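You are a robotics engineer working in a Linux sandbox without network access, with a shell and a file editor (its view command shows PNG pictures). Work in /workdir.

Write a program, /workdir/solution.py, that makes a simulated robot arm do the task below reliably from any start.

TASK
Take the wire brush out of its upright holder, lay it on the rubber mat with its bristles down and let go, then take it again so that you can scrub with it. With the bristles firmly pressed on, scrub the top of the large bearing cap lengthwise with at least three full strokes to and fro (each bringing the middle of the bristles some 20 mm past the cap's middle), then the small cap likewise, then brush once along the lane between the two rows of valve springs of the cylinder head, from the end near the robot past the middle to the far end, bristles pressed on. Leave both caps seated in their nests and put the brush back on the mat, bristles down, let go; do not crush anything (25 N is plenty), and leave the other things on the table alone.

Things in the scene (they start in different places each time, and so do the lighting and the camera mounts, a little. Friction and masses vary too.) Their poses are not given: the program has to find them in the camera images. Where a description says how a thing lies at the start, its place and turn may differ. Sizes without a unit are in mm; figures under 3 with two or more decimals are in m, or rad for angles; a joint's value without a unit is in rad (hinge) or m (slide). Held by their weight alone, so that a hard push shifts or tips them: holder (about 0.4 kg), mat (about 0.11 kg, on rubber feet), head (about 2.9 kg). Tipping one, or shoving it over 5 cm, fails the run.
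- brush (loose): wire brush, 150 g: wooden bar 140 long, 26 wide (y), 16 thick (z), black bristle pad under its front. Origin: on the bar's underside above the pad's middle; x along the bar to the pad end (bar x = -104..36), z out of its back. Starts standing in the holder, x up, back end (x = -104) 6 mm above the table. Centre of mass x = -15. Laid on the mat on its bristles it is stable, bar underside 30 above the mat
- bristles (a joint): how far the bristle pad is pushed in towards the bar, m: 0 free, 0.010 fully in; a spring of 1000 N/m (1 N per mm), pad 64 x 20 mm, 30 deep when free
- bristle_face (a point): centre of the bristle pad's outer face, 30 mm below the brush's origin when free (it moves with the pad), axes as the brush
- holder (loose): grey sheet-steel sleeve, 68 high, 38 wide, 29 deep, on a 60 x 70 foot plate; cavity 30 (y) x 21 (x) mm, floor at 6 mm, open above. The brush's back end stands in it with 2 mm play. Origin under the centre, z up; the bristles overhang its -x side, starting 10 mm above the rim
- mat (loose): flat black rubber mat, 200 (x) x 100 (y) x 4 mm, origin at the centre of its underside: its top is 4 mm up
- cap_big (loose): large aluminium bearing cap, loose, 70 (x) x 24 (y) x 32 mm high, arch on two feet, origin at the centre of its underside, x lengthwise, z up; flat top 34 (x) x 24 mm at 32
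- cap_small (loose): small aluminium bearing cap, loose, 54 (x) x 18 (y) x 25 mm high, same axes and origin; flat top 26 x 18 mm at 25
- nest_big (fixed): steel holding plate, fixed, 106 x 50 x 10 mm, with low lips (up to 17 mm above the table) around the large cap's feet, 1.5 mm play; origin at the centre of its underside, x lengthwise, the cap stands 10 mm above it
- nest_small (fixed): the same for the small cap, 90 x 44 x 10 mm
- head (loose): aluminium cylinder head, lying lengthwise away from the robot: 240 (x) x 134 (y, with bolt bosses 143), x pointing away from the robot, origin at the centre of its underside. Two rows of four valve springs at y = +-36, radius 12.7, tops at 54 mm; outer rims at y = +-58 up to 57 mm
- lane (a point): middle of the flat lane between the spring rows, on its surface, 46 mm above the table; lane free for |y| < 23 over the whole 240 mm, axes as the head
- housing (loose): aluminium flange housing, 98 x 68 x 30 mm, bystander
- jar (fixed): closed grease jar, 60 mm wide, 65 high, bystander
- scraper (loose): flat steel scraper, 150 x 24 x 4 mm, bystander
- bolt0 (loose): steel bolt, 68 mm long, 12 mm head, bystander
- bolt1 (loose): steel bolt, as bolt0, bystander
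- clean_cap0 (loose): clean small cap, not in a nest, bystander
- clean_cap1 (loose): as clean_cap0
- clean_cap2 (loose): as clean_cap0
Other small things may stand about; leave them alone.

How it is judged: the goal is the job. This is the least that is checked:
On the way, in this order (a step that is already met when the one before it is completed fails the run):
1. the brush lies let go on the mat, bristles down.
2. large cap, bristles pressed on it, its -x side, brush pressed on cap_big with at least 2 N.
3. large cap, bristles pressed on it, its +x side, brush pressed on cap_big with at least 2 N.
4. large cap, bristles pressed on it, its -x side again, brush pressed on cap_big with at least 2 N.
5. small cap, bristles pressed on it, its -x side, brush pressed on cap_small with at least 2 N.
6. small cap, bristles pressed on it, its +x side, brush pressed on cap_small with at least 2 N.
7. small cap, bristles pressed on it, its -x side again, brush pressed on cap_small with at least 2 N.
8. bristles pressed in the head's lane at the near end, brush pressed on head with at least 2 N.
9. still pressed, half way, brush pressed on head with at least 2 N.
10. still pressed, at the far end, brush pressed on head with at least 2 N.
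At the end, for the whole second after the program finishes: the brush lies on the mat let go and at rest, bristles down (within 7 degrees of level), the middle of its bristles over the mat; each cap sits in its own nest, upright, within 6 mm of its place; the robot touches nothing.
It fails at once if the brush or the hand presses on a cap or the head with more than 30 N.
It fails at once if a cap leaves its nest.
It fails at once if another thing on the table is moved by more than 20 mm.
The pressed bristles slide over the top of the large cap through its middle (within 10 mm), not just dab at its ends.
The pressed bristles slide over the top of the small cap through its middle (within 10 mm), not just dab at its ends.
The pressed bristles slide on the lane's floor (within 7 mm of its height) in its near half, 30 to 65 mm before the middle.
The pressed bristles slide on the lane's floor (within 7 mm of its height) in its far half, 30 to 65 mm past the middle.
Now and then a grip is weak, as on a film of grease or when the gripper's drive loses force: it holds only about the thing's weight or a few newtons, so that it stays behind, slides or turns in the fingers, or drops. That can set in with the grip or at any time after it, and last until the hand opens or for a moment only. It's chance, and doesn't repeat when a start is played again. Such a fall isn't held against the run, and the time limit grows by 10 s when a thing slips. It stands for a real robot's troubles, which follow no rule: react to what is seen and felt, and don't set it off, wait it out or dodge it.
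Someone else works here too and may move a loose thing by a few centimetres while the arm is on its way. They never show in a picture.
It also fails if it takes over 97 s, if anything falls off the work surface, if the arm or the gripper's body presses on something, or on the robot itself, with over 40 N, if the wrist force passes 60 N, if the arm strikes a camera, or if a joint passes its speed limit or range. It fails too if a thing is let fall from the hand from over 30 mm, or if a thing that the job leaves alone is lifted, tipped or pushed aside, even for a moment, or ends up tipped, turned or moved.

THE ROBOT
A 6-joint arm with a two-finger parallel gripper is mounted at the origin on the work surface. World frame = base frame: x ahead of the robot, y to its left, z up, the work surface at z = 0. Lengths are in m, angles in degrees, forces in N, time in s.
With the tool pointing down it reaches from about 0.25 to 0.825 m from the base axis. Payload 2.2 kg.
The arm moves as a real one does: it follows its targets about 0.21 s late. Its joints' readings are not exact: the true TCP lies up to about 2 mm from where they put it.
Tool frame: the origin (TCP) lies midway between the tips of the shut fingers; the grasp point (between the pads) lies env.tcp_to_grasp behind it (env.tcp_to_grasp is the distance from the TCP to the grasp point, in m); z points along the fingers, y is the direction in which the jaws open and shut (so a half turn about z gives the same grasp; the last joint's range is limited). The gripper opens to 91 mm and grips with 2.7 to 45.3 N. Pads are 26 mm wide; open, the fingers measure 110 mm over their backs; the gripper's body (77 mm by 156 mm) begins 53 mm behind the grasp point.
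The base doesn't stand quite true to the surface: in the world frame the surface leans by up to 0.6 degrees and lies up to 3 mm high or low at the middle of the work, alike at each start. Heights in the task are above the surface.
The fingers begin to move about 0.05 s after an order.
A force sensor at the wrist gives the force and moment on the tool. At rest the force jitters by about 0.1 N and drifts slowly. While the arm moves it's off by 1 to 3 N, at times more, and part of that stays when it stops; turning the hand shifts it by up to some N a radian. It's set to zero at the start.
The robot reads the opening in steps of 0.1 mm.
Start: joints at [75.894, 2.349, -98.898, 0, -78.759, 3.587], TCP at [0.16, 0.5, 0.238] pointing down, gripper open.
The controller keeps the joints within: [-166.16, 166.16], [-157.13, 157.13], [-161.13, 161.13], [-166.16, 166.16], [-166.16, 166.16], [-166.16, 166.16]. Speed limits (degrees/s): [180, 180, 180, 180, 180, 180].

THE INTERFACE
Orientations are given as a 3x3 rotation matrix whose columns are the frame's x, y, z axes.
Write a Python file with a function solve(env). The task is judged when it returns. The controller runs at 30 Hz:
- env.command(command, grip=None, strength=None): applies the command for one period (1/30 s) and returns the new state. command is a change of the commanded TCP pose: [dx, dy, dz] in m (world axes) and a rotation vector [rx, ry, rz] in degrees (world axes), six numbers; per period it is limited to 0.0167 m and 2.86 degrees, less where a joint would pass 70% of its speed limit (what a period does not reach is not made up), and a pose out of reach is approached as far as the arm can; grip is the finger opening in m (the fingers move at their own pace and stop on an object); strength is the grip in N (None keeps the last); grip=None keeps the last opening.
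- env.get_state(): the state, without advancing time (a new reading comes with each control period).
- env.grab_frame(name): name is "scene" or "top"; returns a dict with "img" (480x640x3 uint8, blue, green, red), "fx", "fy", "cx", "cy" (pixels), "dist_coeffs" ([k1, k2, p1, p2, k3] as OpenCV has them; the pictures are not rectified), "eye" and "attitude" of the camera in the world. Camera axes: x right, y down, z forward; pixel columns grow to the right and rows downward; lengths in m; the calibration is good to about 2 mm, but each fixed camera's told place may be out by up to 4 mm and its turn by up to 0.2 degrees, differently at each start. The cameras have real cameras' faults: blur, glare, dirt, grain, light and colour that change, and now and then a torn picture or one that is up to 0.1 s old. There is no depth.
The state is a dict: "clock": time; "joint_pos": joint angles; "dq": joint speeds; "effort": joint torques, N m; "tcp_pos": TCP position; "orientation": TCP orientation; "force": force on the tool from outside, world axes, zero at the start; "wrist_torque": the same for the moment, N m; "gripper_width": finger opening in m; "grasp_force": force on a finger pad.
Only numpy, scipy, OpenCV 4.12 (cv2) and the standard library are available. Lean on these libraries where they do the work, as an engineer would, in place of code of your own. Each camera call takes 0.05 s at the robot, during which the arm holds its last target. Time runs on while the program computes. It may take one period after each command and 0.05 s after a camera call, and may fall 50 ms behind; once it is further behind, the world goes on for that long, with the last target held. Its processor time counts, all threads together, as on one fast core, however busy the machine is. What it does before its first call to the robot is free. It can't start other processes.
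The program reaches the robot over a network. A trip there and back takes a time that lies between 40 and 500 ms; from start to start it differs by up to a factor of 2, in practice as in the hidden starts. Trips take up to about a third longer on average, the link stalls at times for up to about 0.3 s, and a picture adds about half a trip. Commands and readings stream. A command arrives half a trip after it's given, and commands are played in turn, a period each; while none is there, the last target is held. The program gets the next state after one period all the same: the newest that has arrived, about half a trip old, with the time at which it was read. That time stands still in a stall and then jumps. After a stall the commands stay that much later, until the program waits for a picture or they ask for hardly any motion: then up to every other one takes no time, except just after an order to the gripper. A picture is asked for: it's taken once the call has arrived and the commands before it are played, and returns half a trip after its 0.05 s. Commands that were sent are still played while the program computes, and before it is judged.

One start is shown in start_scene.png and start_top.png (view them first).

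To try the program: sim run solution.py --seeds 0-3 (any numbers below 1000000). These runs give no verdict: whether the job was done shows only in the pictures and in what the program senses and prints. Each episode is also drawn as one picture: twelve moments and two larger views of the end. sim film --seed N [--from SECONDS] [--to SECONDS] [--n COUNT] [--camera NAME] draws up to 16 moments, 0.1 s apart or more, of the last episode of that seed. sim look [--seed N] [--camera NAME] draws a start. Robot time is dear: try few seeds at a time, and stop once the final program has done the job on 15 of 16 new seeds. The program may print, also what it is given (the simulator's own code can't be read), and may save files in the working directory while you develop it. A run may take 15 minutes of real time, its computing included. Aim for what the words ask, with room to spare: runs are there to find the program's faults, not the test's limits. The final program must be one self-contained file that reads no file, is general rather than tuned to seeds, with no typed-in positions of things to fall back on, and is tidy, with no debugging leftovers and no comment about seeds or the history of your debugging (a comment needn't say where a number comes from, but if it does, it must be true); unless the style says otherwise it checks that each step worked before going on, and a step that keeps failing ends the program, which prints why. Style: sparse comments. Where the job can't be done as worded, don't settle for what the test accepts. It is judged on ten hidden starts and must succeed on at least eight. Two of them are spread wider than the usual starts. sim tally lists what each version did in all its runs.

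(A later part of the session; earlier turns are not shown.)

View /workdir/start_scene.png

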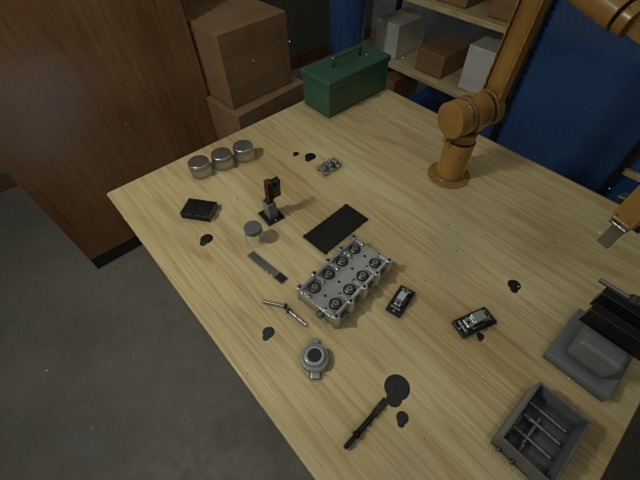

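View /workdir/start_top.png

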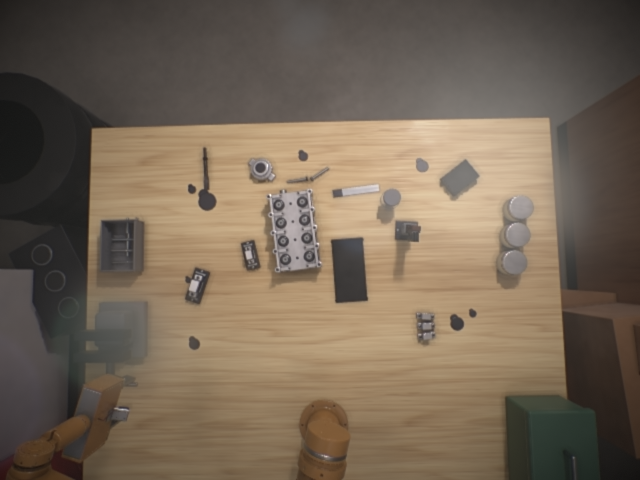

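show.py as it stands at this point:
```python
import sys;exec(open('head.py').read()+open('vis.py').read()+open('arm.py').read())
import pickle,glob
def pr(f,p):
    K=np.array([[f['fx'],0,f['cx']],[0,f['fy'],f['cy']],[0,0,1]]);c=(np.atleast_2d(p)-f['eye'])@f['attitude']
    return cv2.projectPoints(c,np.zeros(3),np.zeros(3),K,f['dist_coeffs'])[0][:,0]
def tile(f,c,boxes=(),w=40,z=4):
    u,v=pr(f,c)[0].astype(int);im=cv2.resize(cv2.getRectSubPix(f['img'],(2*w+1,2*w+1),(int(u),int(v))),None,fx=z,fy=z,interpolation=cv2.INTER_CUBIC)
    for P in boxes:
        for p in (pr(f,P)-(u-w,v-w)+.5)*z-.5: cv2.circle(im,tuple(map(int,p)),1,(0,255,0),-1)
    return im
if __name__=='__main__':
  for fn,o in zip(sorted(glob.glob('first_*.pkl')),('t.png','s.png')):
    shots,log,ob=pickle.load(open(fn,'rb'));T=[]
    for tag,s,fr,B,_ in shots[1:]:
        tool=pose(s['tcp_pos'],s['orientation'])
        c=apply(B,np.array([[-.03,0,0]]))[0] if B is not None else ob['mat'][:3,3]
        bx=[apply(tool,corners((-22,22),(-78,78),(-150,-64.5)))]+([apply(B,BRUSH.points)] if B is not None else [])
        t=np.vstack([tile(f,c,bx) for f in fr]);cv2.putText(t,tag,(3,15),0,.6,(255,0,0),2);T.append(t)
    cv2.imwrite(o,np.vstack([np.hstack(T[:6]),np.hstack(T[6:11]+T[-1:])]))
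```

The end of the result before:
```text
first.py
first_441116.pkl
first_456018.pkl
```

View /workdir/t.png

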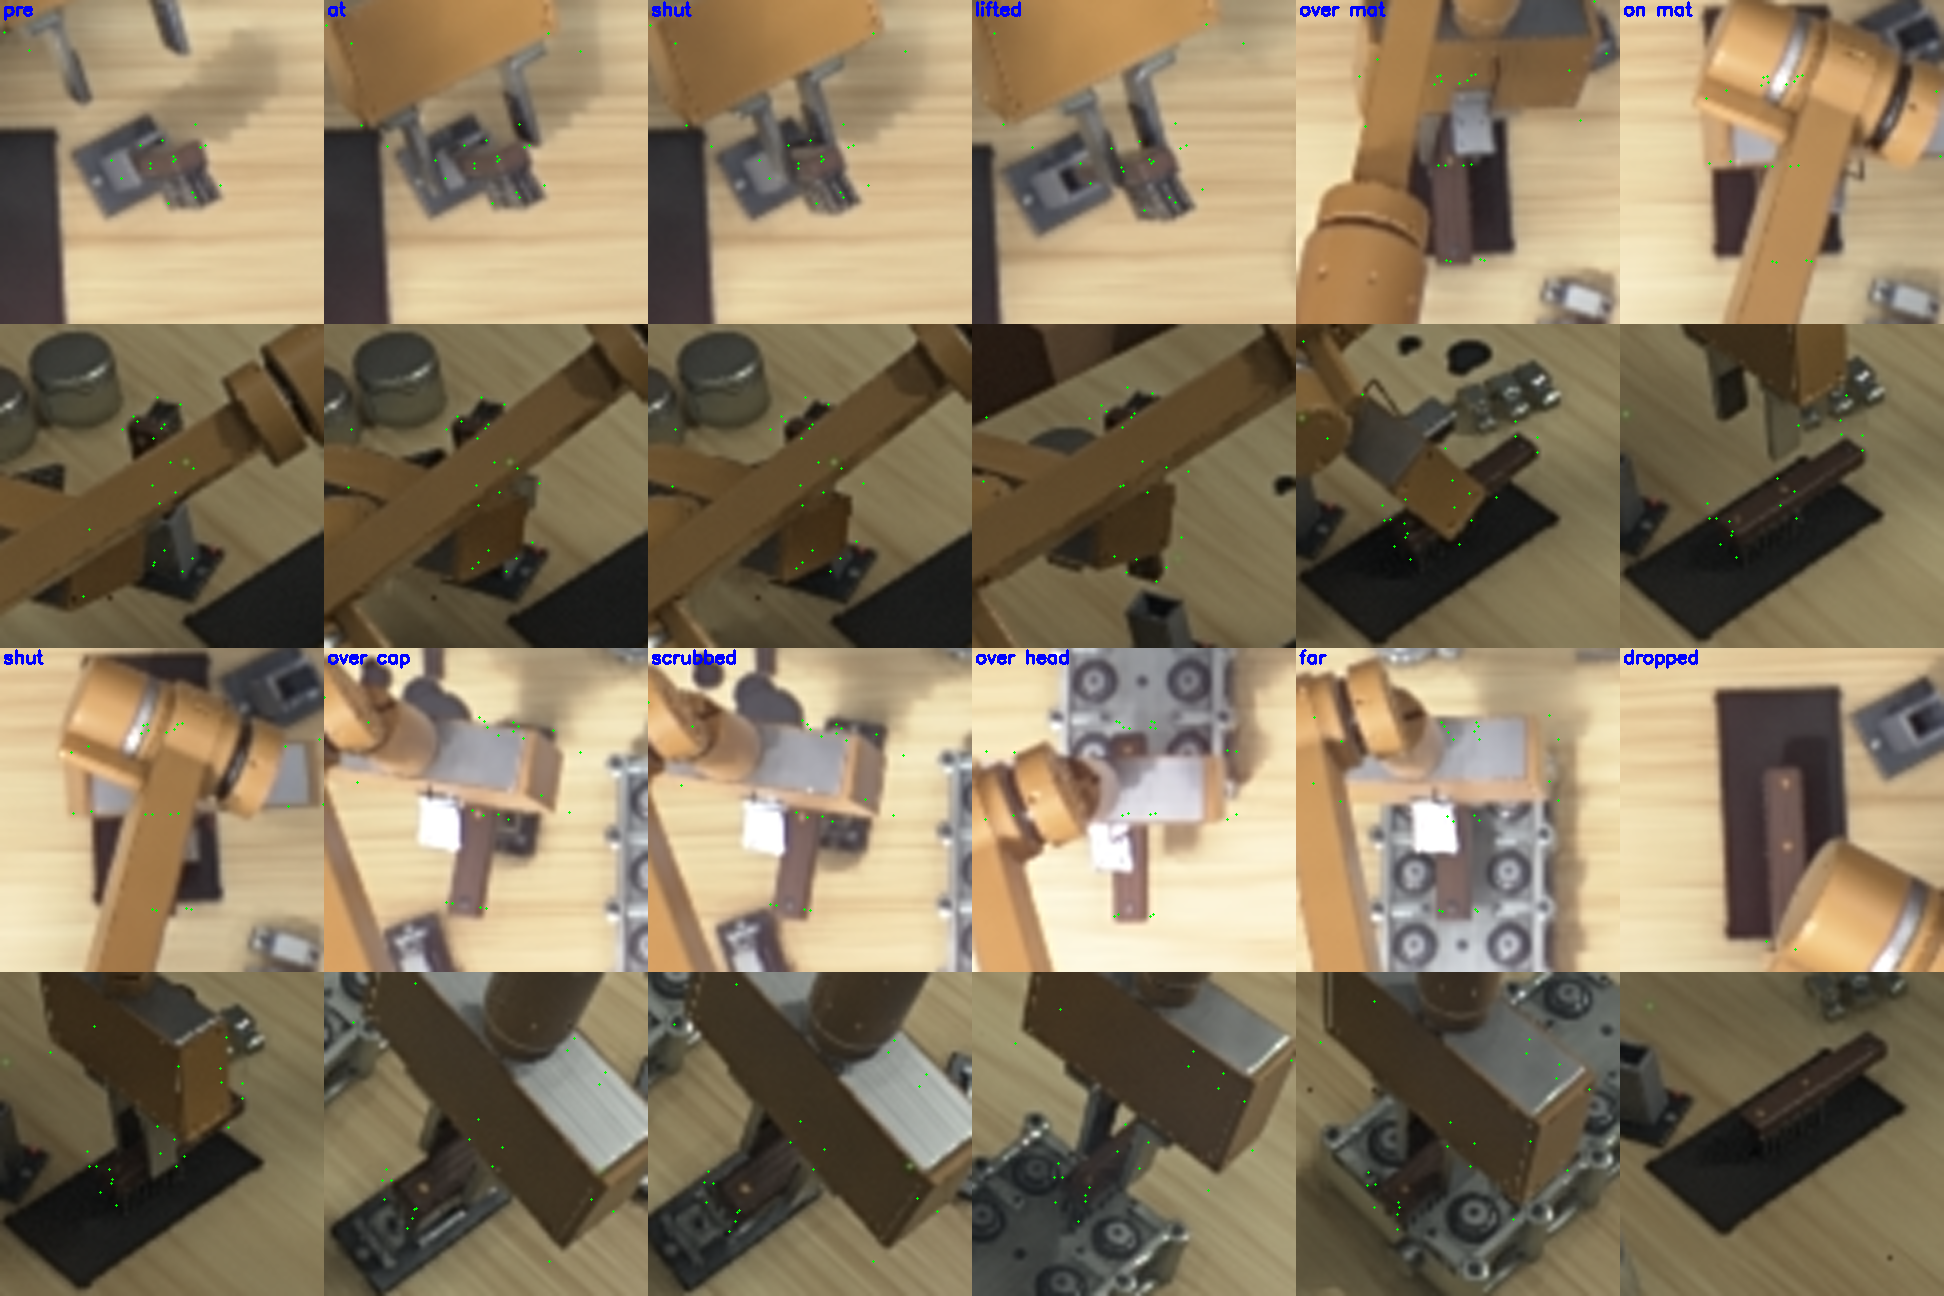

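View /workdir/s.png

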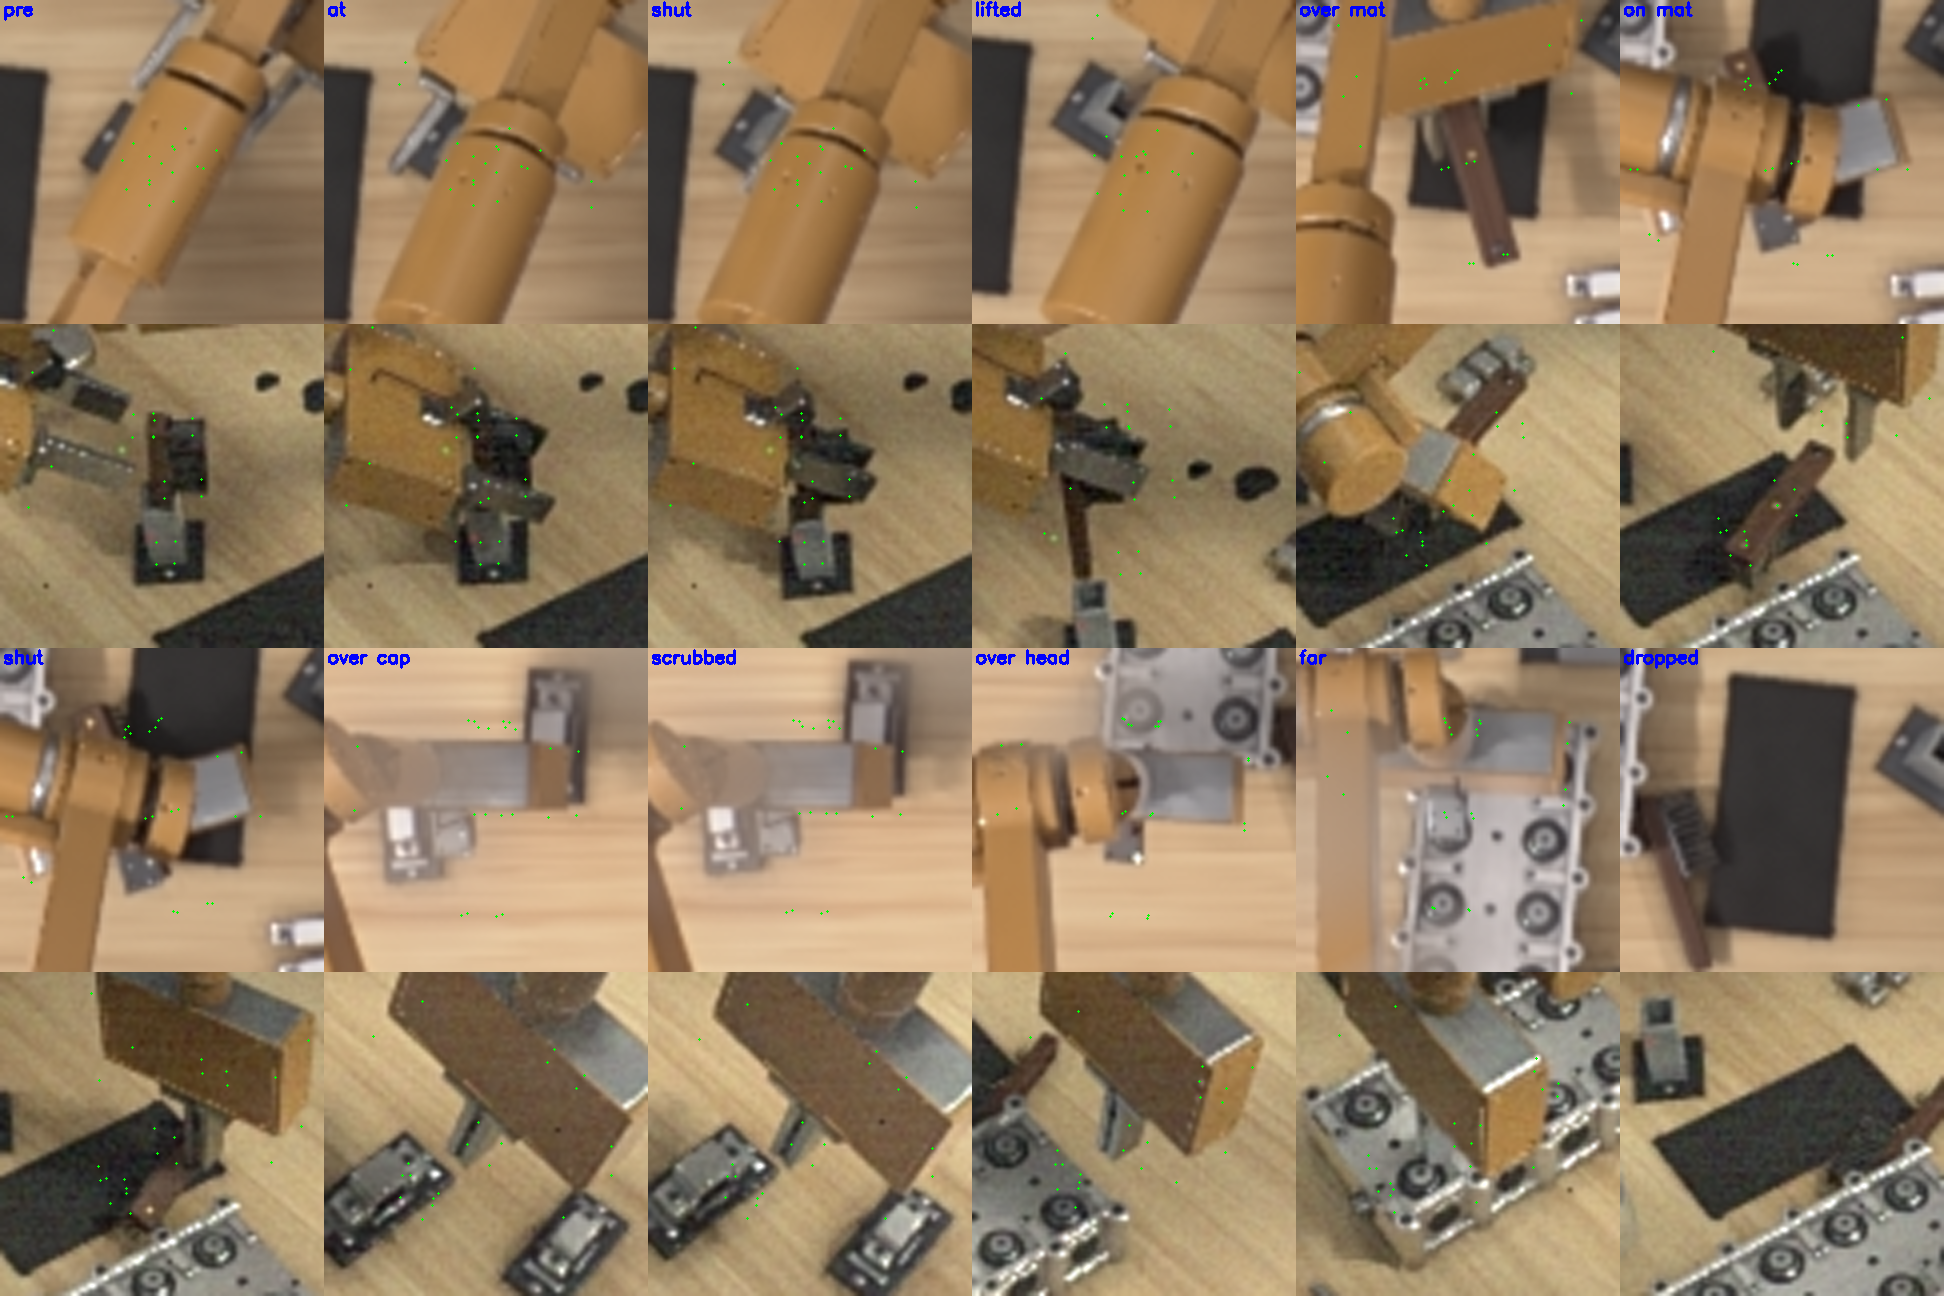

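```bash
cd /workdir; cat > an.py <<'E'
from show import *
np.set_printoptions(precision=1,suppress=True,linewidth=200)
shots,log,ob=pickle.load(open('first_441116.pkl','rb'))
ix={s[0]:s[4] for s in shots}
def pl(a,b,k):
    for T,s in log[a:b:k]: print('%.2f'%s['clock'],T[:3,3]*1e3,s['tcp_pos']*1e3,s['force'],s['wrist_torque']*100,'%.1f %.1f'%(s['gripper_width']*1e3,s['grasp_force']),'%.1f'%np.abs(s['dq']).max())
    print()
pl(ix['at'],ix['at']+26,2)
pl(ix['over mat']-24,ix['over mat']+70,5)
pl(ix['over cap']-30,ix['over cap']+170,4)
pl(ix['over head']+60,ix['far'],8)
for fn in sorted(glob.glob('data/*.pkl')):
    d=pickle.load(open(fn,'rb'));V=[View(f) for f in d[:2]]
    T=search(V,FULL_HOLDER,[pose((.5,-.28,0),turn(Z,a)) for a in range(-60,61,20)],.16)[0][1]
    o=[]
    for v in V:
        def mk(l): return Shape(HOLDER_FACES+moved(brush_faces(-42),pose((0,0,.006),turn(Y,-l))@pose((0,0,-.006))@IN_HOLDER))
        r=[]
        for l in (-4,-2,0,2,4,6,8):
            sh=mk(l);r.append(likeness([v],sh,refine([v],sh,T)))
        o.append(np.array(r)*100)
    print(fn,*o)
E
export OMP_NUM_THREADS=1 OPENBLAS_NUM_THREADS=1; python3 an.py
```

```text
7.07 [ 544.6 -357.1   94.2] [ 544.8 -356.7   95.1] [ 0.2  0.9 -0.3] [ 20.2 -51.3  -1.9] 70.0 0.0 0.1
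7.12 [ 544.6 -357.1   94.2] [ 544.8 -356.7   95.1] [ 0.2  1.  -0.2] [ 21.1 -50.8  -2.2] 70.0 0.0 0.1
7.20 [ 544.6 -357.1   94.2] [ 544.7 -356.7   95.1] [ 0.1  0.9 -0.3] [ 20.9 -51.5  -2.1] 68.2 0.0 0.1
7.26 [ 544.6 -357.1   94.2] [ 544.7 -356.7   95.1] [ 0.2  0.9 -0.3] [ 20.7 -50.7  -1.9] 63.1 0.0 0.1
7.33 [ 544.6 -357.1   94.2] [ 544.7 -356.7   95.1] [ 0.2  0.9 -0.3] [ 21.9 -49.7  -2.3] 56.2 0.0 0.1
7.39 [ 544.6 -357.1   94.2] [ 544.7 -356.7   95.1] [ 0.1  0.9 -0.3] [ 21.1 -51.1  -1.6] 48.9 0.0 0.2
7.47 [ 544.6 -357.1   94.2] [ 544.7 -356.7   95.1] [ 0.2  0.9 -0.2] [ 20.  -51.3  -1.8] 40.6 0.0 0.1
7.53 [ 544.6 -357.1   94.2] [ 544.7 -356.8   95.1] [0.1 0.6 0.2] [ 14.  -45.5   3.8] 34.1 0.2 0.4
7.59 [ 544.6 -357.1   94.2] [ 544.7 -357.    95.1] [ 0.9 -1.   0.5] [ -5.2 -45.7  29.2] 26.8 0.9 0.6
7.66 [ 544.6 -357.1   94.2] [ 544.7 -356.9   95.1] [ 0.1  0.8 -0.2] [ 23.1 -51.8  -1.3] 25.9 23.8 0.2
7.73 [ 544.6 -357.1   94.2] [ 544.7 -357.    95.1] [0.3 0.9 0.2] [ 19.6 -45.8  -0.3] 25.9 23.8 0.1
8.16 [ 544.6 -357.1   94.6] [ 544.7 -356.9   95.1] [0.4 0.9 0. ] [ 19.1 -46.3  -0.7] 25.9 23.8 0.1
8.22 [ 544.6 -357.1   96.6] [ 544.7 -356.9   95.1] [0.2 0.8 0.1] [ 19.4 -47.    0. ] 25.9 23.8 0.2

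12.44 [ 469.7 -247.1   75.3] [ 474.9 -252.3  159.5] [-0.2 -0.2 -0.4] [  2.  -42.2  -1.4] 25.9 23.8 24.8
12.60 [ 469.7 -247.1   47.1] [ 475.  -250.9  117.6] [-0.3  0.7 -1.1] [  0.8 -49.8  -1. ] 25.9 23.8 26.6
12.77 [ 469.7 -247.1   44. ] [ 474.2 -250.2   77.6] [-0.9 -0.7 -1.3] [ -0.4 -51.6   0.5] 25.9 23.8 16.4
12.94 [ 469.7 -247.1   44. ] [ 472.4 -248.4   55.5] [ 0.2  0.5 -1.5] [ -0.  -51.3  -0.7] 25.9 23.8 5.5
13.11 [ 469.7 -247.1   44. ] [ 471.  -247.5   48.5] [-0.3  0.5 -1.3] [ -0.7 -49.5   0.4] 25.9 23.8 1.4
13.62 [ 469.7 -247.1   44. ] [ 470.1 -247.    45.3] [-0.1 -0.2 -0.3] [ -6.5 -45.3   1.2] 25.9 23.8 0.2
13.78 [ 469.7 -247.1   43.8] [ 470.  -247.    45.1] [ 0.1 -0.3 -0.1] [ -9.1 -47.9   2.2] 25.9 23.8 0.1
13.96 [ 469.7 -247.1   43.7] [ 470.  -247.    44.9] [ 0.1 -0.4 -0. ] [-12.3 -48.1   3.1] 25.9 23.8 0.1
14.12 [ 469.7 -247.1   43.7] [ 470.  -246.8   44.7] [ 0.1 -0.9  0.1] [-21.4 -44.1   4.9] 25.9 23.8 0.4
14.29 [ 469.7 -247.1   43.6] [ 469.9 -246.8   44.6] [ 0.2 -0.9  0.3] [-24.9 -47.1   5.7] 25.9 23.8 0.1
14.46 [ 469.7 -247.1   43.7] [ 469.9 -246.8   44.5] [ 0.2 -0.9  0.1] [-23.5 -49.9   4.8] 25.9 23.8 0.1
14.62 [ 469.7 -247.1   43.6] [ 469.9 -246.8   44.5] [ 0.3 -1.   0.2] [-23.7 -50.8   5.6] 25.9 23.8 0.1
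14.78 [ 469.7 -247.1   43.6] [ 469.8 -246.8   44.5] [ 0.4 -1.   0.3] [-22.6 -51.9   5.8] 25.9 23.8 0.1
14.95 [ 469.7 -247.1   43.6] [ 469.8 -246.8   44.4] [ 0.4 -1.   0.3] [-23.4 -51.6   5.7] 25.9 23.8 0.1
15.12 [ 469.7 -247.1   43.5] [ 469.8 -246.8   44.4] [ 0.4 -0.9  0.3] [-23.1 -52.4   6.2] 25.9 23.8 0.1
15.29 [ 469.7 -247.1   43.5] [ 469.9 -246.8   44.4] [-0.2 -0.7  0.4] [-17.1 -39.5   4.4] 25.9 23.8 0.2
15.46 [ 469.7 -247.1   43.6] [ 469.9 -246.8   44.4] [-0.2 -0.7  0.5] [-17.2 -37.5   4. ] 25.9 23.8 0.1
15.62 [ 469.7 -247.1   43.6] [ 469.9 -246.8   44.4] [-0.2 -0.7  0.4] [-16.8 -38.2   3.6] 25.9 23.8 0.2
15.79 [ 469.7 -247.1   43.6] [ 469.9 -246.8   44.4] [-0.2 -0.7  0.5] [-17.5 -37.6   3.5] 25.9 23.8 0.1

22.36 [611.4 215.  115.7] [584.3 121.2 117.3] [-0.8 -0.7 -1.8] [-1.2 -2.7 -0.1] 25.6 24.0 34.7
22.49 [624.1 258.8 113.6] [597.6 165.7 116.2] [-0.9 -1.1 -0.6] [-1.6 -2.9 -0.6] 25.6 24.0 32.8
22.62 [632.7 288.6 100.7] [611.  210.2 115. ] [-0.7 -0.1 -0.8] [ 0.9 -4.1 -0.9] 25.6 24.0 35.8
22.76 [636.2 300.4  87.2] [622.9 250.4 109.8] [-0.3  0.6 -0.2] [ 6.  -5.5 -1.1] 25.6 24.0 28.6
22.89 [636.2 300.6  80.5] [629.7 277.8  98.7] [ 0.6  1.2 -1.6] [ 8.7 -6.9 -0.9] 25.6 24.0 18.3
23.02 [636.2 300.6  80.5] [631.8 290.5  87.6] [-0.6 -0.3  0.9] [-12.    4.1  -0.7] 25.6 24.0 8.5
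23.16 [636.2 300.6  80.5] [634.8 296.8  84.5] [-1.2 -1.   3.9] [-19.6  19.2   0.1] 25.6 24.0 2.9
23.30 [636.2 300.6  80.5] [636.1 299.4  83.5] [-1.5 -0.9  5.4] [-23.9  25.9   0.3] 25.6 24.0 1.1
23.77 [636.2 300.6  78.9] [636.5 300.3  82.7] [-1.5 -1.4  5.9] [-34.6  25.1  -0.1] 25.6 24.0 0.1
23.90 [636.2 300.6  77.8] [636.6 300.4  82.5] [-1.7 -1.2  6.3] [-28.2  28.5  -0.1] 25.6 24.0 0.9
24.04 [636.2 300.6  77.5] [636.9 300.7  81.8] [-1.9 -0.9  6.8] [-27.1  34.1   0.1] 25.6 24.0 0.6
24.18 [636.2 300.6  77.3] [637.1 300.9  81.3] [-2.1 -1.1  7.5] [-26.2  36.9   0.5] 25.6 24.0 0.3
24.30 [636.2 300.6  77.4] [637.2 301.   81.1] [-2.  -1.1  7.6] [-25.3  37.9   0.5] 25.6 24.0 0.1
24.44 [636.2 300.6  77.4] [637.2 301.   81. ] [-2.2 -1.1  7.5] [-27.7  39.8   0. ] 25.6 24.0 0.1
24.56 [636.2 300.6  77.3] [637.2 301.   81. ] [-2.3 -1.1  7.6] [-28.3  40.9   0. ] 25.6 24.0 0.1
24.70 [636.2 300.6  77.3] [637.2 301.   81. ] [-2.3 -1.1  7.7] [-28.1  41.7  -0.3] 25.6 24.0 0.1
24.84 [636.2 300.6  77.3] [637.2 301.   80.9] [-2.4 -1.2  7.7] [-28.   43.2  -0.2] 25.6 24.0 0.0
24.97 [636.2 300.6  77.3] [637.2 301.   80.9] [-2.3 -1.1  7.7] [-28.6  42.3  -0.9] 25.6 24.0 0.1
25.10 [636.2 300.6  77.3] [637.2 301.   80.9] [-2.4 -1.2  7.6] [-27.9  43.1  -0.1] 25.6 24.0 0.1
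25.24 [636.2 300.6  77.3] [637.2 301.   80.9] [-2.3 -1.2  7.6] [-28.6  42.6   0.2] 25.6 24.0 0.1
25.37 [636.2 300.6  77.3] [637.2 301.   80.9] [-2.4 -1.2  7.6] [-28.3  42.5  -0.6] 25.6 24.0 0.1
25.50 [636.2 300.6  77.3] [637.2 301.   80.9] [-2.4 -1.2  7.6] [-28.1  42.    0.2] 25.6 24.0 0.1
25.63 [636.2 300.6  77.3] [637.2 301.   80.9] [-2.3 -1.1  7.7] [-28.7  42.1   0.1] 25.6 24.0 0.1
25.77 [636.2 300.6  77.3] [637.2 301.   80.9] [-2.3 -1.1  7.7] [-28.   42.9   0.6] 25.6 24.0 0.1
25.91 [636.2 300.6  77.3] [637.2 301.   80.9] [-2.3 -1.1  7.6] [-28.4  42.4  -0.5] 25.6 24.0 0.1
26.04 [636.2 300.6  77.3] [637.2 301.   80.9] [-2.3 -1.2  7.7] [-27.9  42.1  -0.7] 25.6 24.0 0.1
26.18 [648.3 298.5  77.3] [637.2 301.   80.9] [-2.3 -1.1  7.6] [-28.6  42.6   0.5] 25.6 24.0 0.1
26.31 [658.7 296.8  77.3] [640.1 302.5  80.5] [-3.  -0.4  7.6] [-9.6 62.5 -0.6] 25.6 24.0 9.8
26.44 [658.  296.9  77.3] [649.5 303.8  80.6] [-3.1  0.5  8. ] [ 5.7 68.1 -1. ] 25.6 24.0 12.4
26.57 [646.5 298.9  77.3] [656.  303.   80.4] [-2.7  0.4  8.1] [ 7.9 70.4 -1.7] 25.6 24.0 3.7
26.70 [629.9 301.6  77.3] [656.4 302.9  80.5] [-2.1  0.9  8. ] [13.2 54.1 -1.5] 25.6 24.0 1.9
26.80 [616.5 303.9  77.3] [652.8 302.5  81.5] [ 1.6 -0.4  8.1] [ -5.6 -33.4  -0.3] 25.6 24.0 13.8
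26.97 [612.8 304.5  77.3] [636.9 304.3  81.4] [0.8 0.  7.4] [ -8.4 -32.8  -0.4] 25.6 24.0 14.8
27.11 [620.6 303.2  77.3] [627.9 305.9  81.4] [ 0.9 -0.5  6.9] [ -9.8 -40.3  -0. ] 25.6 24.0 8.4
27.24 [636.2 300.6  77.3] [622.2 306.8  81.3] [0.7 0.1 6.7] [ -8.6 -40.5   0.1] 25.6 24.0 4.3
27.38 [651.8 298.   77.3] [621.3 306.9  81.3] [0.6 0.  6.6] [ -6.4 -37.1   0.7] 25.6 24.0 0.3
27.51 [659.7 296.6  77.3] [626.2 307.2  80.2] [-3.6  0.2  8.1] [ 2.6 54.7 -0.6] 25.6 24.0 14.3
27.64 [656.  297.3  77.3] [639.4 305.9  80.5] [-2.6  0.4  7.4] [ 6.2 59.8 -1.1] 25.6 24.0 17.8
27.77 [642.5 299.5  77.3] [651.5 303.9  80.5] [-3.   0.4  8.5] [ 7.7 67.3 -1. ] 25.6 24.0 11.6
27.91 [625.9 302.3  77.3] [656.1 303.   80.3] [-2.5  0.7  8.3] [11.3 68.7 -2.1] 25.6 24.0 0.4
28.04 [614.4 304.2  77.3] [654.8 302.7  81.1] [2.3 0.1 8.1] [ -1.3 -32.3  -0.1] 25.6 24.0 8.6
28.18 [613.7 304.3  77.3] [644.4 303.2  81.5] [1.2 0.  7.5] [ -7.5 -32.7   0.6] 25.6 24.0 17.6
28.30 [624.1 302.6  77.3] [631.8 305.2  81.4] [ 1.1 -0.5  6.7] [ -9.5 -35.2  -0.3] 25.6 24.0 14.7
28.44 [640.4 299.9  77.3] [623.  306.7  81.4] [ 0.4 -0.3  6.3] [ -9.9 -37.1  -0.4] 25.6 24.0 4.4
28.57 [654.7 297.5  77.3] [622.4 306.8  81.2] [-0.1 -0.6  7.2] [-12.6 -24.   -0.1] 25.6 24.0 2.1
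28.70 [659.9 296.6  77.3] [628.5 307.   80.3] [-3.9  0.2  7.5] [ 3.5 56.1 -0.7] 25.6 24.0 15.4
28.84 [653.3 297.7  77.3] [642.9 305.4  80.6] [-2.8  0.6  8.4] [ 6.9 62.2 -1.2] 25.6 24.0 17.0
28.98 [638.3 300.2  77.3] [653.5 303.6  80.4] [-2.6  0.7  8.5] [ 8.7 68.9 -1.2] 25.6 24.0 9.0
29.10 [622.3 302.9  77.3] [656.1 303.   80.3] [-2.7  0.5  8.6] [ 1.9 70.5 -0.2] 25.6 24.0 0.2
29.23 [613.1 304.4  77.3] [653.7 302.6  81.4] [ 1.6 -0.   7.7] [ -4.2 -33.   -0.3] 25.6 24.0 11.7

37.27 [432.9 146.6  80.8] [434.6 147.8  85.1] [-1.1  0.4  7.2] [ 6.8 17.7 -0.4] 25.6 24.0 0.1
37.53 [432.9 146.6  80.8] [434.6 147.8  85.1] [-1.   0.3  7.2] [ 6.8 17.7 -0. ] 25.6 24.0 0.1
37.79 [438.5 146.5  80.8] [434.6 147.8  85.1] [-1.   0.3  7.1] [ 7.8 18.  -0.3] 25.6 24.0 0.1
38.06 [458.3 146.2  80.8] [437.7 146.4  82.4] [-5.2  0.4 15.4] [  4.2 110.5  -0.3] 25.7 24.0 7.0
38.33 [479.6 145.9  80.8] [456.5 146.1  82.1] [-3.7 -0.2 13.3] [ 3.8 90.2  0.7] 25.7 24.1 10.7
38.59 [500.9 145.6  80.8] [476.9 145.9  82. ] [-3.   0.1 11.6] [ 3.3 87.   0.5] 25.7 24.0 11.5
38.86 [522.2 145.3  80.8] [498.  145.6  81.9] [-3.4 -0.2 10.4] [ 4.2 82.3  0.5] 25.7 24.0 11.9
39.12 [543.6 145.   80.8] [519.3 145.3  81.9] [-3.3  0.1  9.9] [ 3.7 76.7  0.3] 25.7 24.0 12.3
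39.39 [564.9 144.8  80.8] [540.5 145.   81.9] [-3.8  0.4  9.4] [ 3.  73.5 -0.3] 25.7 24.0 12.5
39.65 [586.2 144.5  80.8] [561.2 144.7  82. ] [-2.4  0.1  9. ] [ 3.7 72.7  0.6] 25.7 24.0 12.8
39.85 [607.6 144.2  80.8] [577.3 144.5  82.1] [-3.5  0.   9.2] [ 3.1 72.1 -0.3] 25.7 24.0 13.0
40.20 [627.3 143.9  80.8] [601.2 144.2  82.1] [-3.1  0.6  8.7] [ 2.6 72.3  0.6] 25.7 24.0 11.0
40.45 [632.9 143.8  80.8] [618.8 144.   82.3] [-2.6 -0.1  8.6] [ 2.8 67.7 -0.5] 25.7 24.0 10.9
40.73 [632.9 143.8  80.8] [629.2 143.8  82.2] [-2.7 -0.1  8.6] [ 3.2 68.4 -0.3] 25.7 24.0 2.3

data/g0_441116.pkl [78.9 81.7 85.3 86.7 82.8 73.3 67.2] [73.1 78.1 82.2 83.3 81.7 80.1 78.9]
data/g1_464080.pkl [65.2 72.3 80.  85.6 86.2 82.9 78.4] [70.9 80.  84.3 86.9 86.5 85.3 82.7]
data/g2_450811.pkl [63.3 67.3 72.7 78.5 78.4 73.4 62.7] [63.8 71.6 80.9 84.7 83.6 80.3 76.5]
data/g3_456018.pkl [87.2 88.  89.1 89.6 87.5 84.6 80.1] [61.9 70.4 82.3 88.1 87.2 80.9 73.4]
data/h_438320.pkl [82.2 85.1 86.5 88.6 89.1 86.  80.6] [57.9 66.5 75.  76.  73.2 69.  51.6]
data/h_446421.pkl [71.2 75.1 75.3 74.7 75.1 74.6 57. ] [68.3 78.7 86.3 89.4 86.2 81.7 75. ]
data/h_448186.pkl [59.2 64.7 69.8 77.  80.4 80.5 76. ] [58.7 68.9 80.8 86.8 86.4 83.8 74.7]
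data/h_449199.pkl [77.9 82.  85.8 87.3 84.6 78.1 69.5] [75.1 80.7 84.4 86.2 86.4 85.1 83.9]
data/h_452460.pkl [67.  70.5 76.7 83.3 85.1 83.  79.3] [40.  49.6 77.  82.8 79.5 73.4 66.7]
data/h_460202.pkl [78.5 80.7 83.9 86.  85.  78.9 71.9] [64.9 73.9 83.2 88.3 87.6 84.3 79. ]
data/h_460679.pkl [67.7 73.4 79.7 82.7 81.5 73.  58.1] [67.  76.5 84.8 88.2 87.2 82.5 77.7]
data/h_471505.pkl [68.7 74.1 79.1 81.5 78.9 73.5 63.5] [79.3 82.8 84.9 85.1 83.3 80.6 77.1]
data/h_471906.pkl [77.8 82.2 86.  90.6 91.2 86.7 78.4] [59.9 71.4 83.2 89.  86.6 75.9 60.8]
data/h_472041.pkl [70.9 73.7 79.1 83.8 84.1 81.8 77.1] [72.7 77.2 81.  82.  82.4 81.8 81.2]
data/h_472423.pkl [67.5 68.3 71.9 75.7 77.1 75.6 72.3] [66.7 72.  75.8 78.1 75.3 75.9 76.7]
data/h_472649.pkl [69.9 72.9 77.2 81.3 81.1 78.8 77.4] [54.4 60.6 62.7 79.8 82.9 77.7 70.5]
data/h_474423.pkl [70.2 75.3 81.1 85.5 85.3 79.1 66. ] [61.5 69.3 78.3 83.5 83.6 80.4 77.8]
data/h_476789.pkl [82.8 85.  88.1 90.4 89.  84.8 77.1] [56.6 66.5 79.1 84.8 85.3 78.3 70.6]
data/h_478037.pkl [70.5 73.2 78.4 83.8 83.2 79.3 71.6] [68.1 72.3 76.3 78.5 77.  77.1 76.2]
data/h_479181.pkl [75.8 76.2 79.7 82.4 80.1 71.5 62.5] [60.9 68.9 77.8 82.6 82.7 78.7 76.1]
```

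```bash
cd /workdir; cat > an.py <<'E'
from show import *
np.set_printoptions(precision=2,suppress=True,linewidth=220)
inv=np.linalg.inv(OPPONENT).T
LEAN=pose((0,0,.006),turn(Y,-3))@pose((0,0,-.006))@IN_HOLDER
sh=Shape(HOLDER_FACES+moved(brush_faces(-42),LEAN))
def col(v,sh,T,c):
    lo,hi=v.window(sh,T,4);lab=v.paint(sh,T,lo,hi,1);m=np.isclose(sh.colours,c).all(1)[lab].astype('B');m=cv2.erode(m,np.ones((3,3)))>0
    return np.median(crop(v.image,lo,hi)[m],0) if m.any() else np.zeros(3)
for fn,r in pickle.load(open('res.pkl','rb')):
    d=pickle.load(open(fn,'rb'));o=[]
    for k in (0,1):
        v=View(d[k]);T=refine([v],sh,r['hold'][1+k]);o+=[col(v,MAT,r['mat'][1+k],BLACK),col(v,sh,T,BROWN),col(v,sh,T,BLACK),'|']
    print(*o, [round(float(np.abs(d[k]['img'].astype(float)-d[k+2]['img']).mean((1,2)).max()),1) for k in (0,1)])
def hulls(s):
    J,T=forward(s['joint_pos']);w=s['gripper_width']*500
    parts=[apply(T,corners((-25,25),(-80,80),(-140,-62))),apply(T,corners((-62,-20),(-18,18),(-108,-65)))]
    parts+=[apply(T,corners((-13,13),(k*w,k*(w+10)),(-65,0))) for k in (-1,1)]
    ball=np.array([(x,y,z) for x in(-1,0,1) for y in (-1,0,1) for z in (-1,0,1) if x or y or z]);ball=ball/np.linalg.norm(ball,axis=1)[:,None]
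    cap=lambda a,b,r:np.vstack([a+r*ball,b+r*ball])
    ax=(J[2]-J[3])/.0437; mid=J[1]+(J[2]-J[1])*.45
    parts+=[cap(J[3],T[:3,3]-.14*T[:3,2],.028),cap(J[3]-ax*.015,J[2]+ax*.03,.045),cap(J[1],J[2],.025),cap(J[1],mid,.042),cap(J[0],J[1],.08)]
    return parts
T=[]
_,fr=pickle.load(open('wig.pkl','rb'));sh=pickle.load(open('first_441116.pkl','rb'))[0]
for s,f in [(f[0],f[1:]) for f in fr[1:4]]+[(sh[1][1],sh[1][2])]:
    t=[]
    for g in f:
        im=cv2.resize(g['img'],None,fx=1.5,fy=1.5)
        for P in hulls(s): cv2.polylines(im,[cv2.convexHull((pr(g,P)*1.5).astype(np.int32))],True,(255,0,0))
        t.append(im[100:720,350:820] if g is f[0] else im[0:500,200:670])
    T.append(np.vstack(t))
cv2.imwrite('t.png',np.hstack(T))
E
export OMP_NUM_THREADS=1 OPENBLAS_NUM_THREADS=1; python3 an.py
```

View /workdir/t.png

```text
[0.29 0.06 0.02] [0.46 0.01 0.04] [0.49 0.08 0.03] | [0.26 0.06 0.02] [ 0.3  -0.03  0.02] [0.44 0.   0.  ] | [0.7, 4.7]
[0.29 0.06 0.02] [ 0.44 -0.03  0.03] [0.35 0.03 0.01] | [0.28 0.07 0.01] [ 0.4  -0.07  0.02] [ 0.3 -0.   0. ] | [2.4, 4.4]
[0.24 0.05 0.01] [ 0.43 -0.02  0.03] [0.47 0.07 0.01] | [ 0.26 -0.02  0.05] [ 0.34 -0.08  0.03] [ 0.29 -0.    0.02] | [9.3, 0.8]
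[0.31 0.06 0.02] [ 0.42 -0.03  0.02] [0.39 0.06 0.02] | [0.33 0.07 0.01] [ 0.31 -0.05  0.02] [0.28 0.02 0.  ] | [0.4, 26.0]
[0.26 0.04 0.02] [ 0.43 -0.02  0.03] [0.34 0.04 0.02] | [0.25 0.05 0.  ] [ 0.32 -0.05  0.02] [0.24 0.04 0.  ] | [1.4, 3.9]
[0.4  0.09 0.02] [0.46 0.01 0.04] [0.41 0.05 0.03] | [0.56 0.19 0.04] [0.37 0.03 0.02] [0.35 0.05 0.01] | [1.6, 3.0]
[0.67 0.03 0.02] [ 0.82 -0.03  0.03] [ 0.69 -0.    0.03] | [0.31 0.07 0.01] [ 0.19 -0.05  0.  ] [ 0.19 -0.01 -0.  ] | [34.5, 1.0]
[0.37 0.03 0.02] [ 0.41 -0.08  0.03] [0.47 0.   0.02] | [0.27 0.06 0.02] [ 0.23 -0.07  0.02] [ 0.38 -0.02  0.  ] | [11.1, 9.0]
[0.4  0.08 0.03] [0.55 0.   0.04] [0.52 0.08 0.04] | [0.76 0.13 0.03] [0.66 0.05 0.04] [0.66 0.07 0.03] | [7.1, 2.5]
[0.36 0.04 0.02] [ 0.53 -0.06  0.04] [0.41 0.   0.03] | [0.37 0.09 0.03] [ 0.27 -0.09  0.02] [ 0.27 -0.04  0.02] | [2.7, 13.3]
[0.31 0.05 0.03] [ 0.4  -0.01  0.03] [0.43 0.05 0.03] | [0.49 0.12 0.03] [0.48 0.03 0.03] [0.39 0.04 0.01] | [2.5, 5.8]
[0.34 0.07 0.01] [0.49 0.03 0.02] [0.6  0.1  0.02] | [0.33 0.05 0.01] [ 0.33 -0.07  0.01] [ 0.6  -0.04  0.01] | [29.6, 33.0]
[0.27 0.04 0.03] [ 0.39 -0.03  0.04] [0.31 0.03 0.02] | [0.37 0.11 0.02] [0.39 0.03 0.03] [0.35 0.1  0.02] | [2.6, 0.9]
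[0.33 0.05 0.03] [ 0.36 -0.05  0.04] [0.39 0.   0.03] | [0.45 0.11 0.03] [ 0.22 -0.09  0.03] [0.53 0.04 0.02] | [1.9, 6.8]
[0.31 0.08 0.02] [0.47 0.02 0.02] [0.55 0.08 0.03] | [0.52 0.06 0.04] [ 0.29 -0.21  0.03] [ 0.44 -0.1   0.02] | [42.7, 2.5]
[0.36 0.04 0.04] [0.56 0.03 0.05] [0.49 0.04 0.04] | [0.35 0.06 0.03] [ 0.28 -0.06  0.02] [ 0.31 -0.03  0.01] | [0.4, 4.8]
[0.42 0.09 0.  ] [0.48 0.   0.03] [0.51 0.09 0.  ] | [0.3  0.06 0.01] [ 0.37 -0.07  0.02] [0.33 0.02 0.  ] | [8.5, 2.3]
[0.31 0.07 0.02] [ 0.41 -0.01  0.03] [0.37 0.05 0.01] | [0.28 0.06 0.01] [ 0.31 -0.05  0.02] [0.29 0.02 0.  ] | [1.9, 1.2]
[0.39 0.09 0.02] [0.56 0.01 0.03] [0.43 0.04 0.02] | [0.4  0.1  0.01] [ 0.32 -0.03  0.02] [0.49 0.04 0.01] | [14.5, 4.0]
[0.34 0.06 0.01] [ 0.5  -0.02  0.03] [0.47 0.07 0.02] | [0.3  0.07 0.01] [ 0.37 -0.07  0.02] [0.38 0.04 0.01] | [0.9, 5.3]
```

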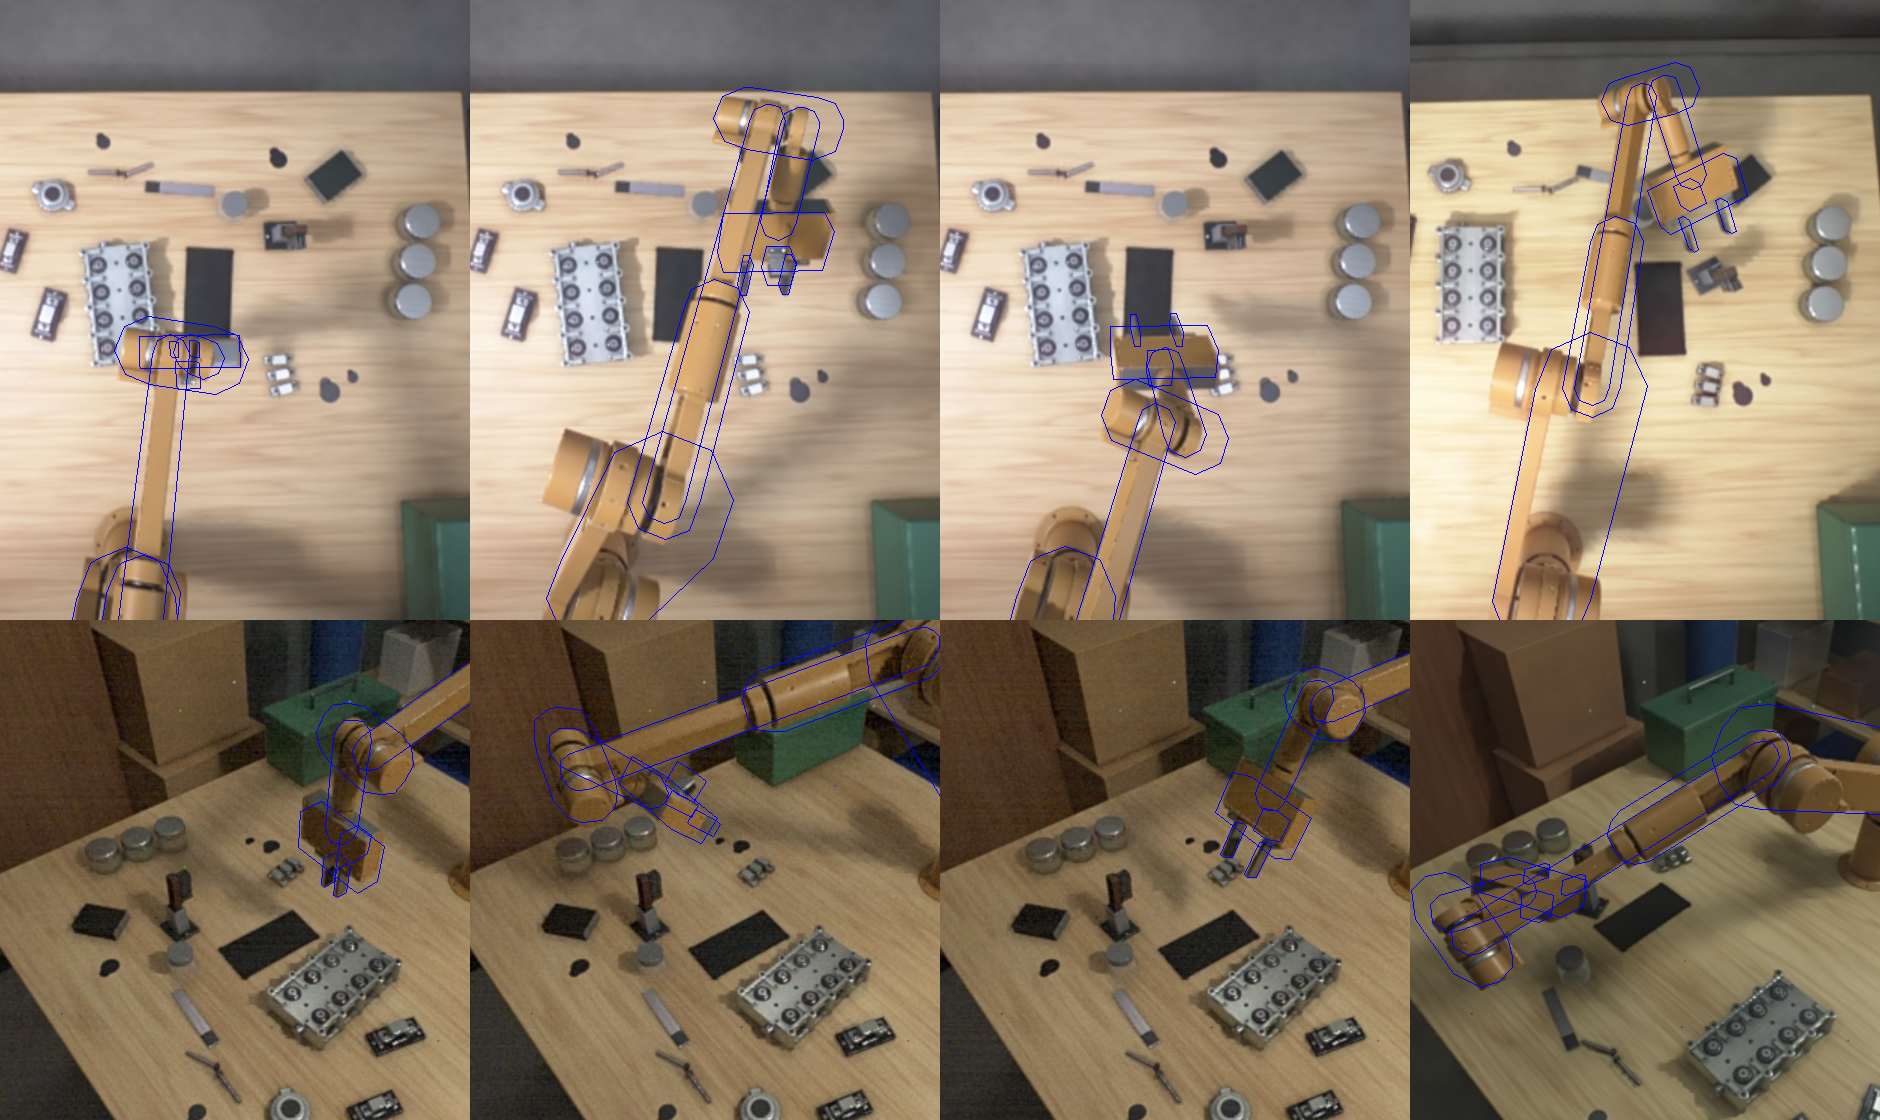

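```bash
cd /workdir; python3 - <<'E'
import pickle,glob,cv2,numpy as np
out=[]
for fn in sorted(glob.glob('data/*.pkl')):
    d=pickle.load(open(fn,'rb'))
    for k in (0,1):
        a,b=d[k]['img'],d[k+2]['img'];e=np.abs(a.astype(float)-b).mean((1,2))
        if e.max()>20:
            print(fn,k,np.flatnonzero(e>e.max()/3)[[0,-1]],np.median(e)); out.append(np.vstack([a,b,cv2.absdiff(a,b)*3]))
cv2.imwrite('t.png',cv2.resize(np.hstack(out),None,fx=.6,fy=.6,interpolation=cv2.INTER_AREA))
E
```

View /workdir/t.png

```text
data/g3_456018.pkl 1 [ 17 469] 12.484114583333334
data/h_448186.pkl 0 [  0 479] 16.495052083333334
data/h_471505.pkl 0 [ 40 479] 14.213541666666666
data/h_471505.pkl 1 [  0 479] 13.24296875
data/h_472423.pkl 0 [ 34 479] 20.031510416666666
```

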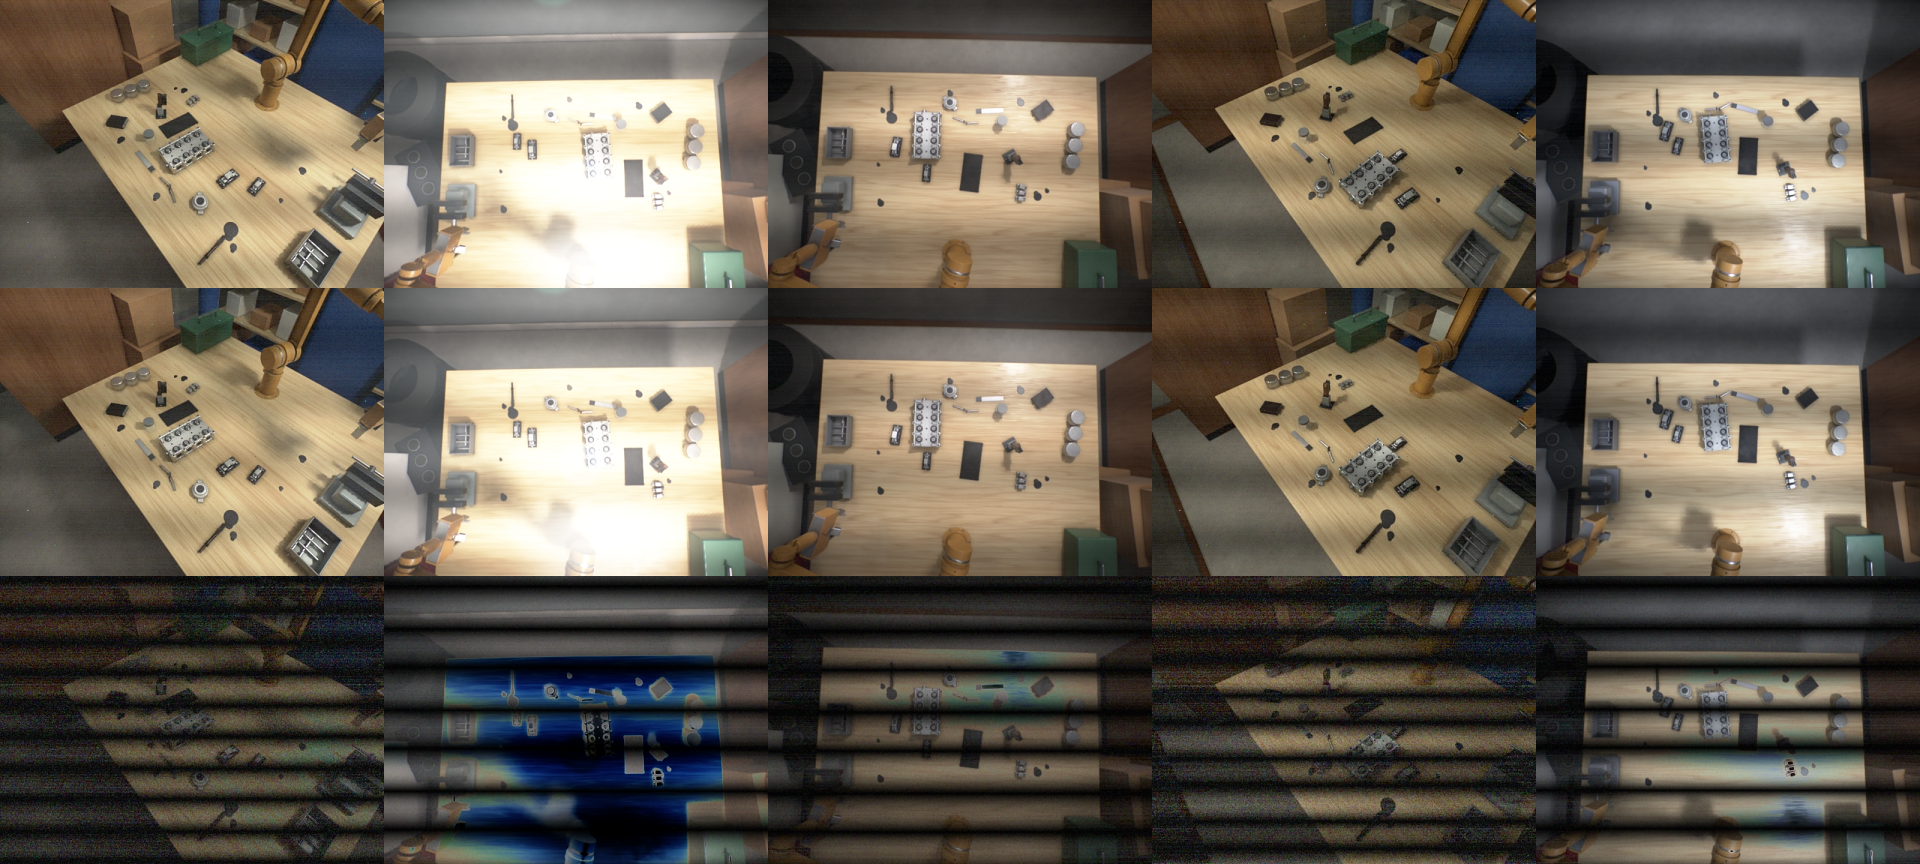

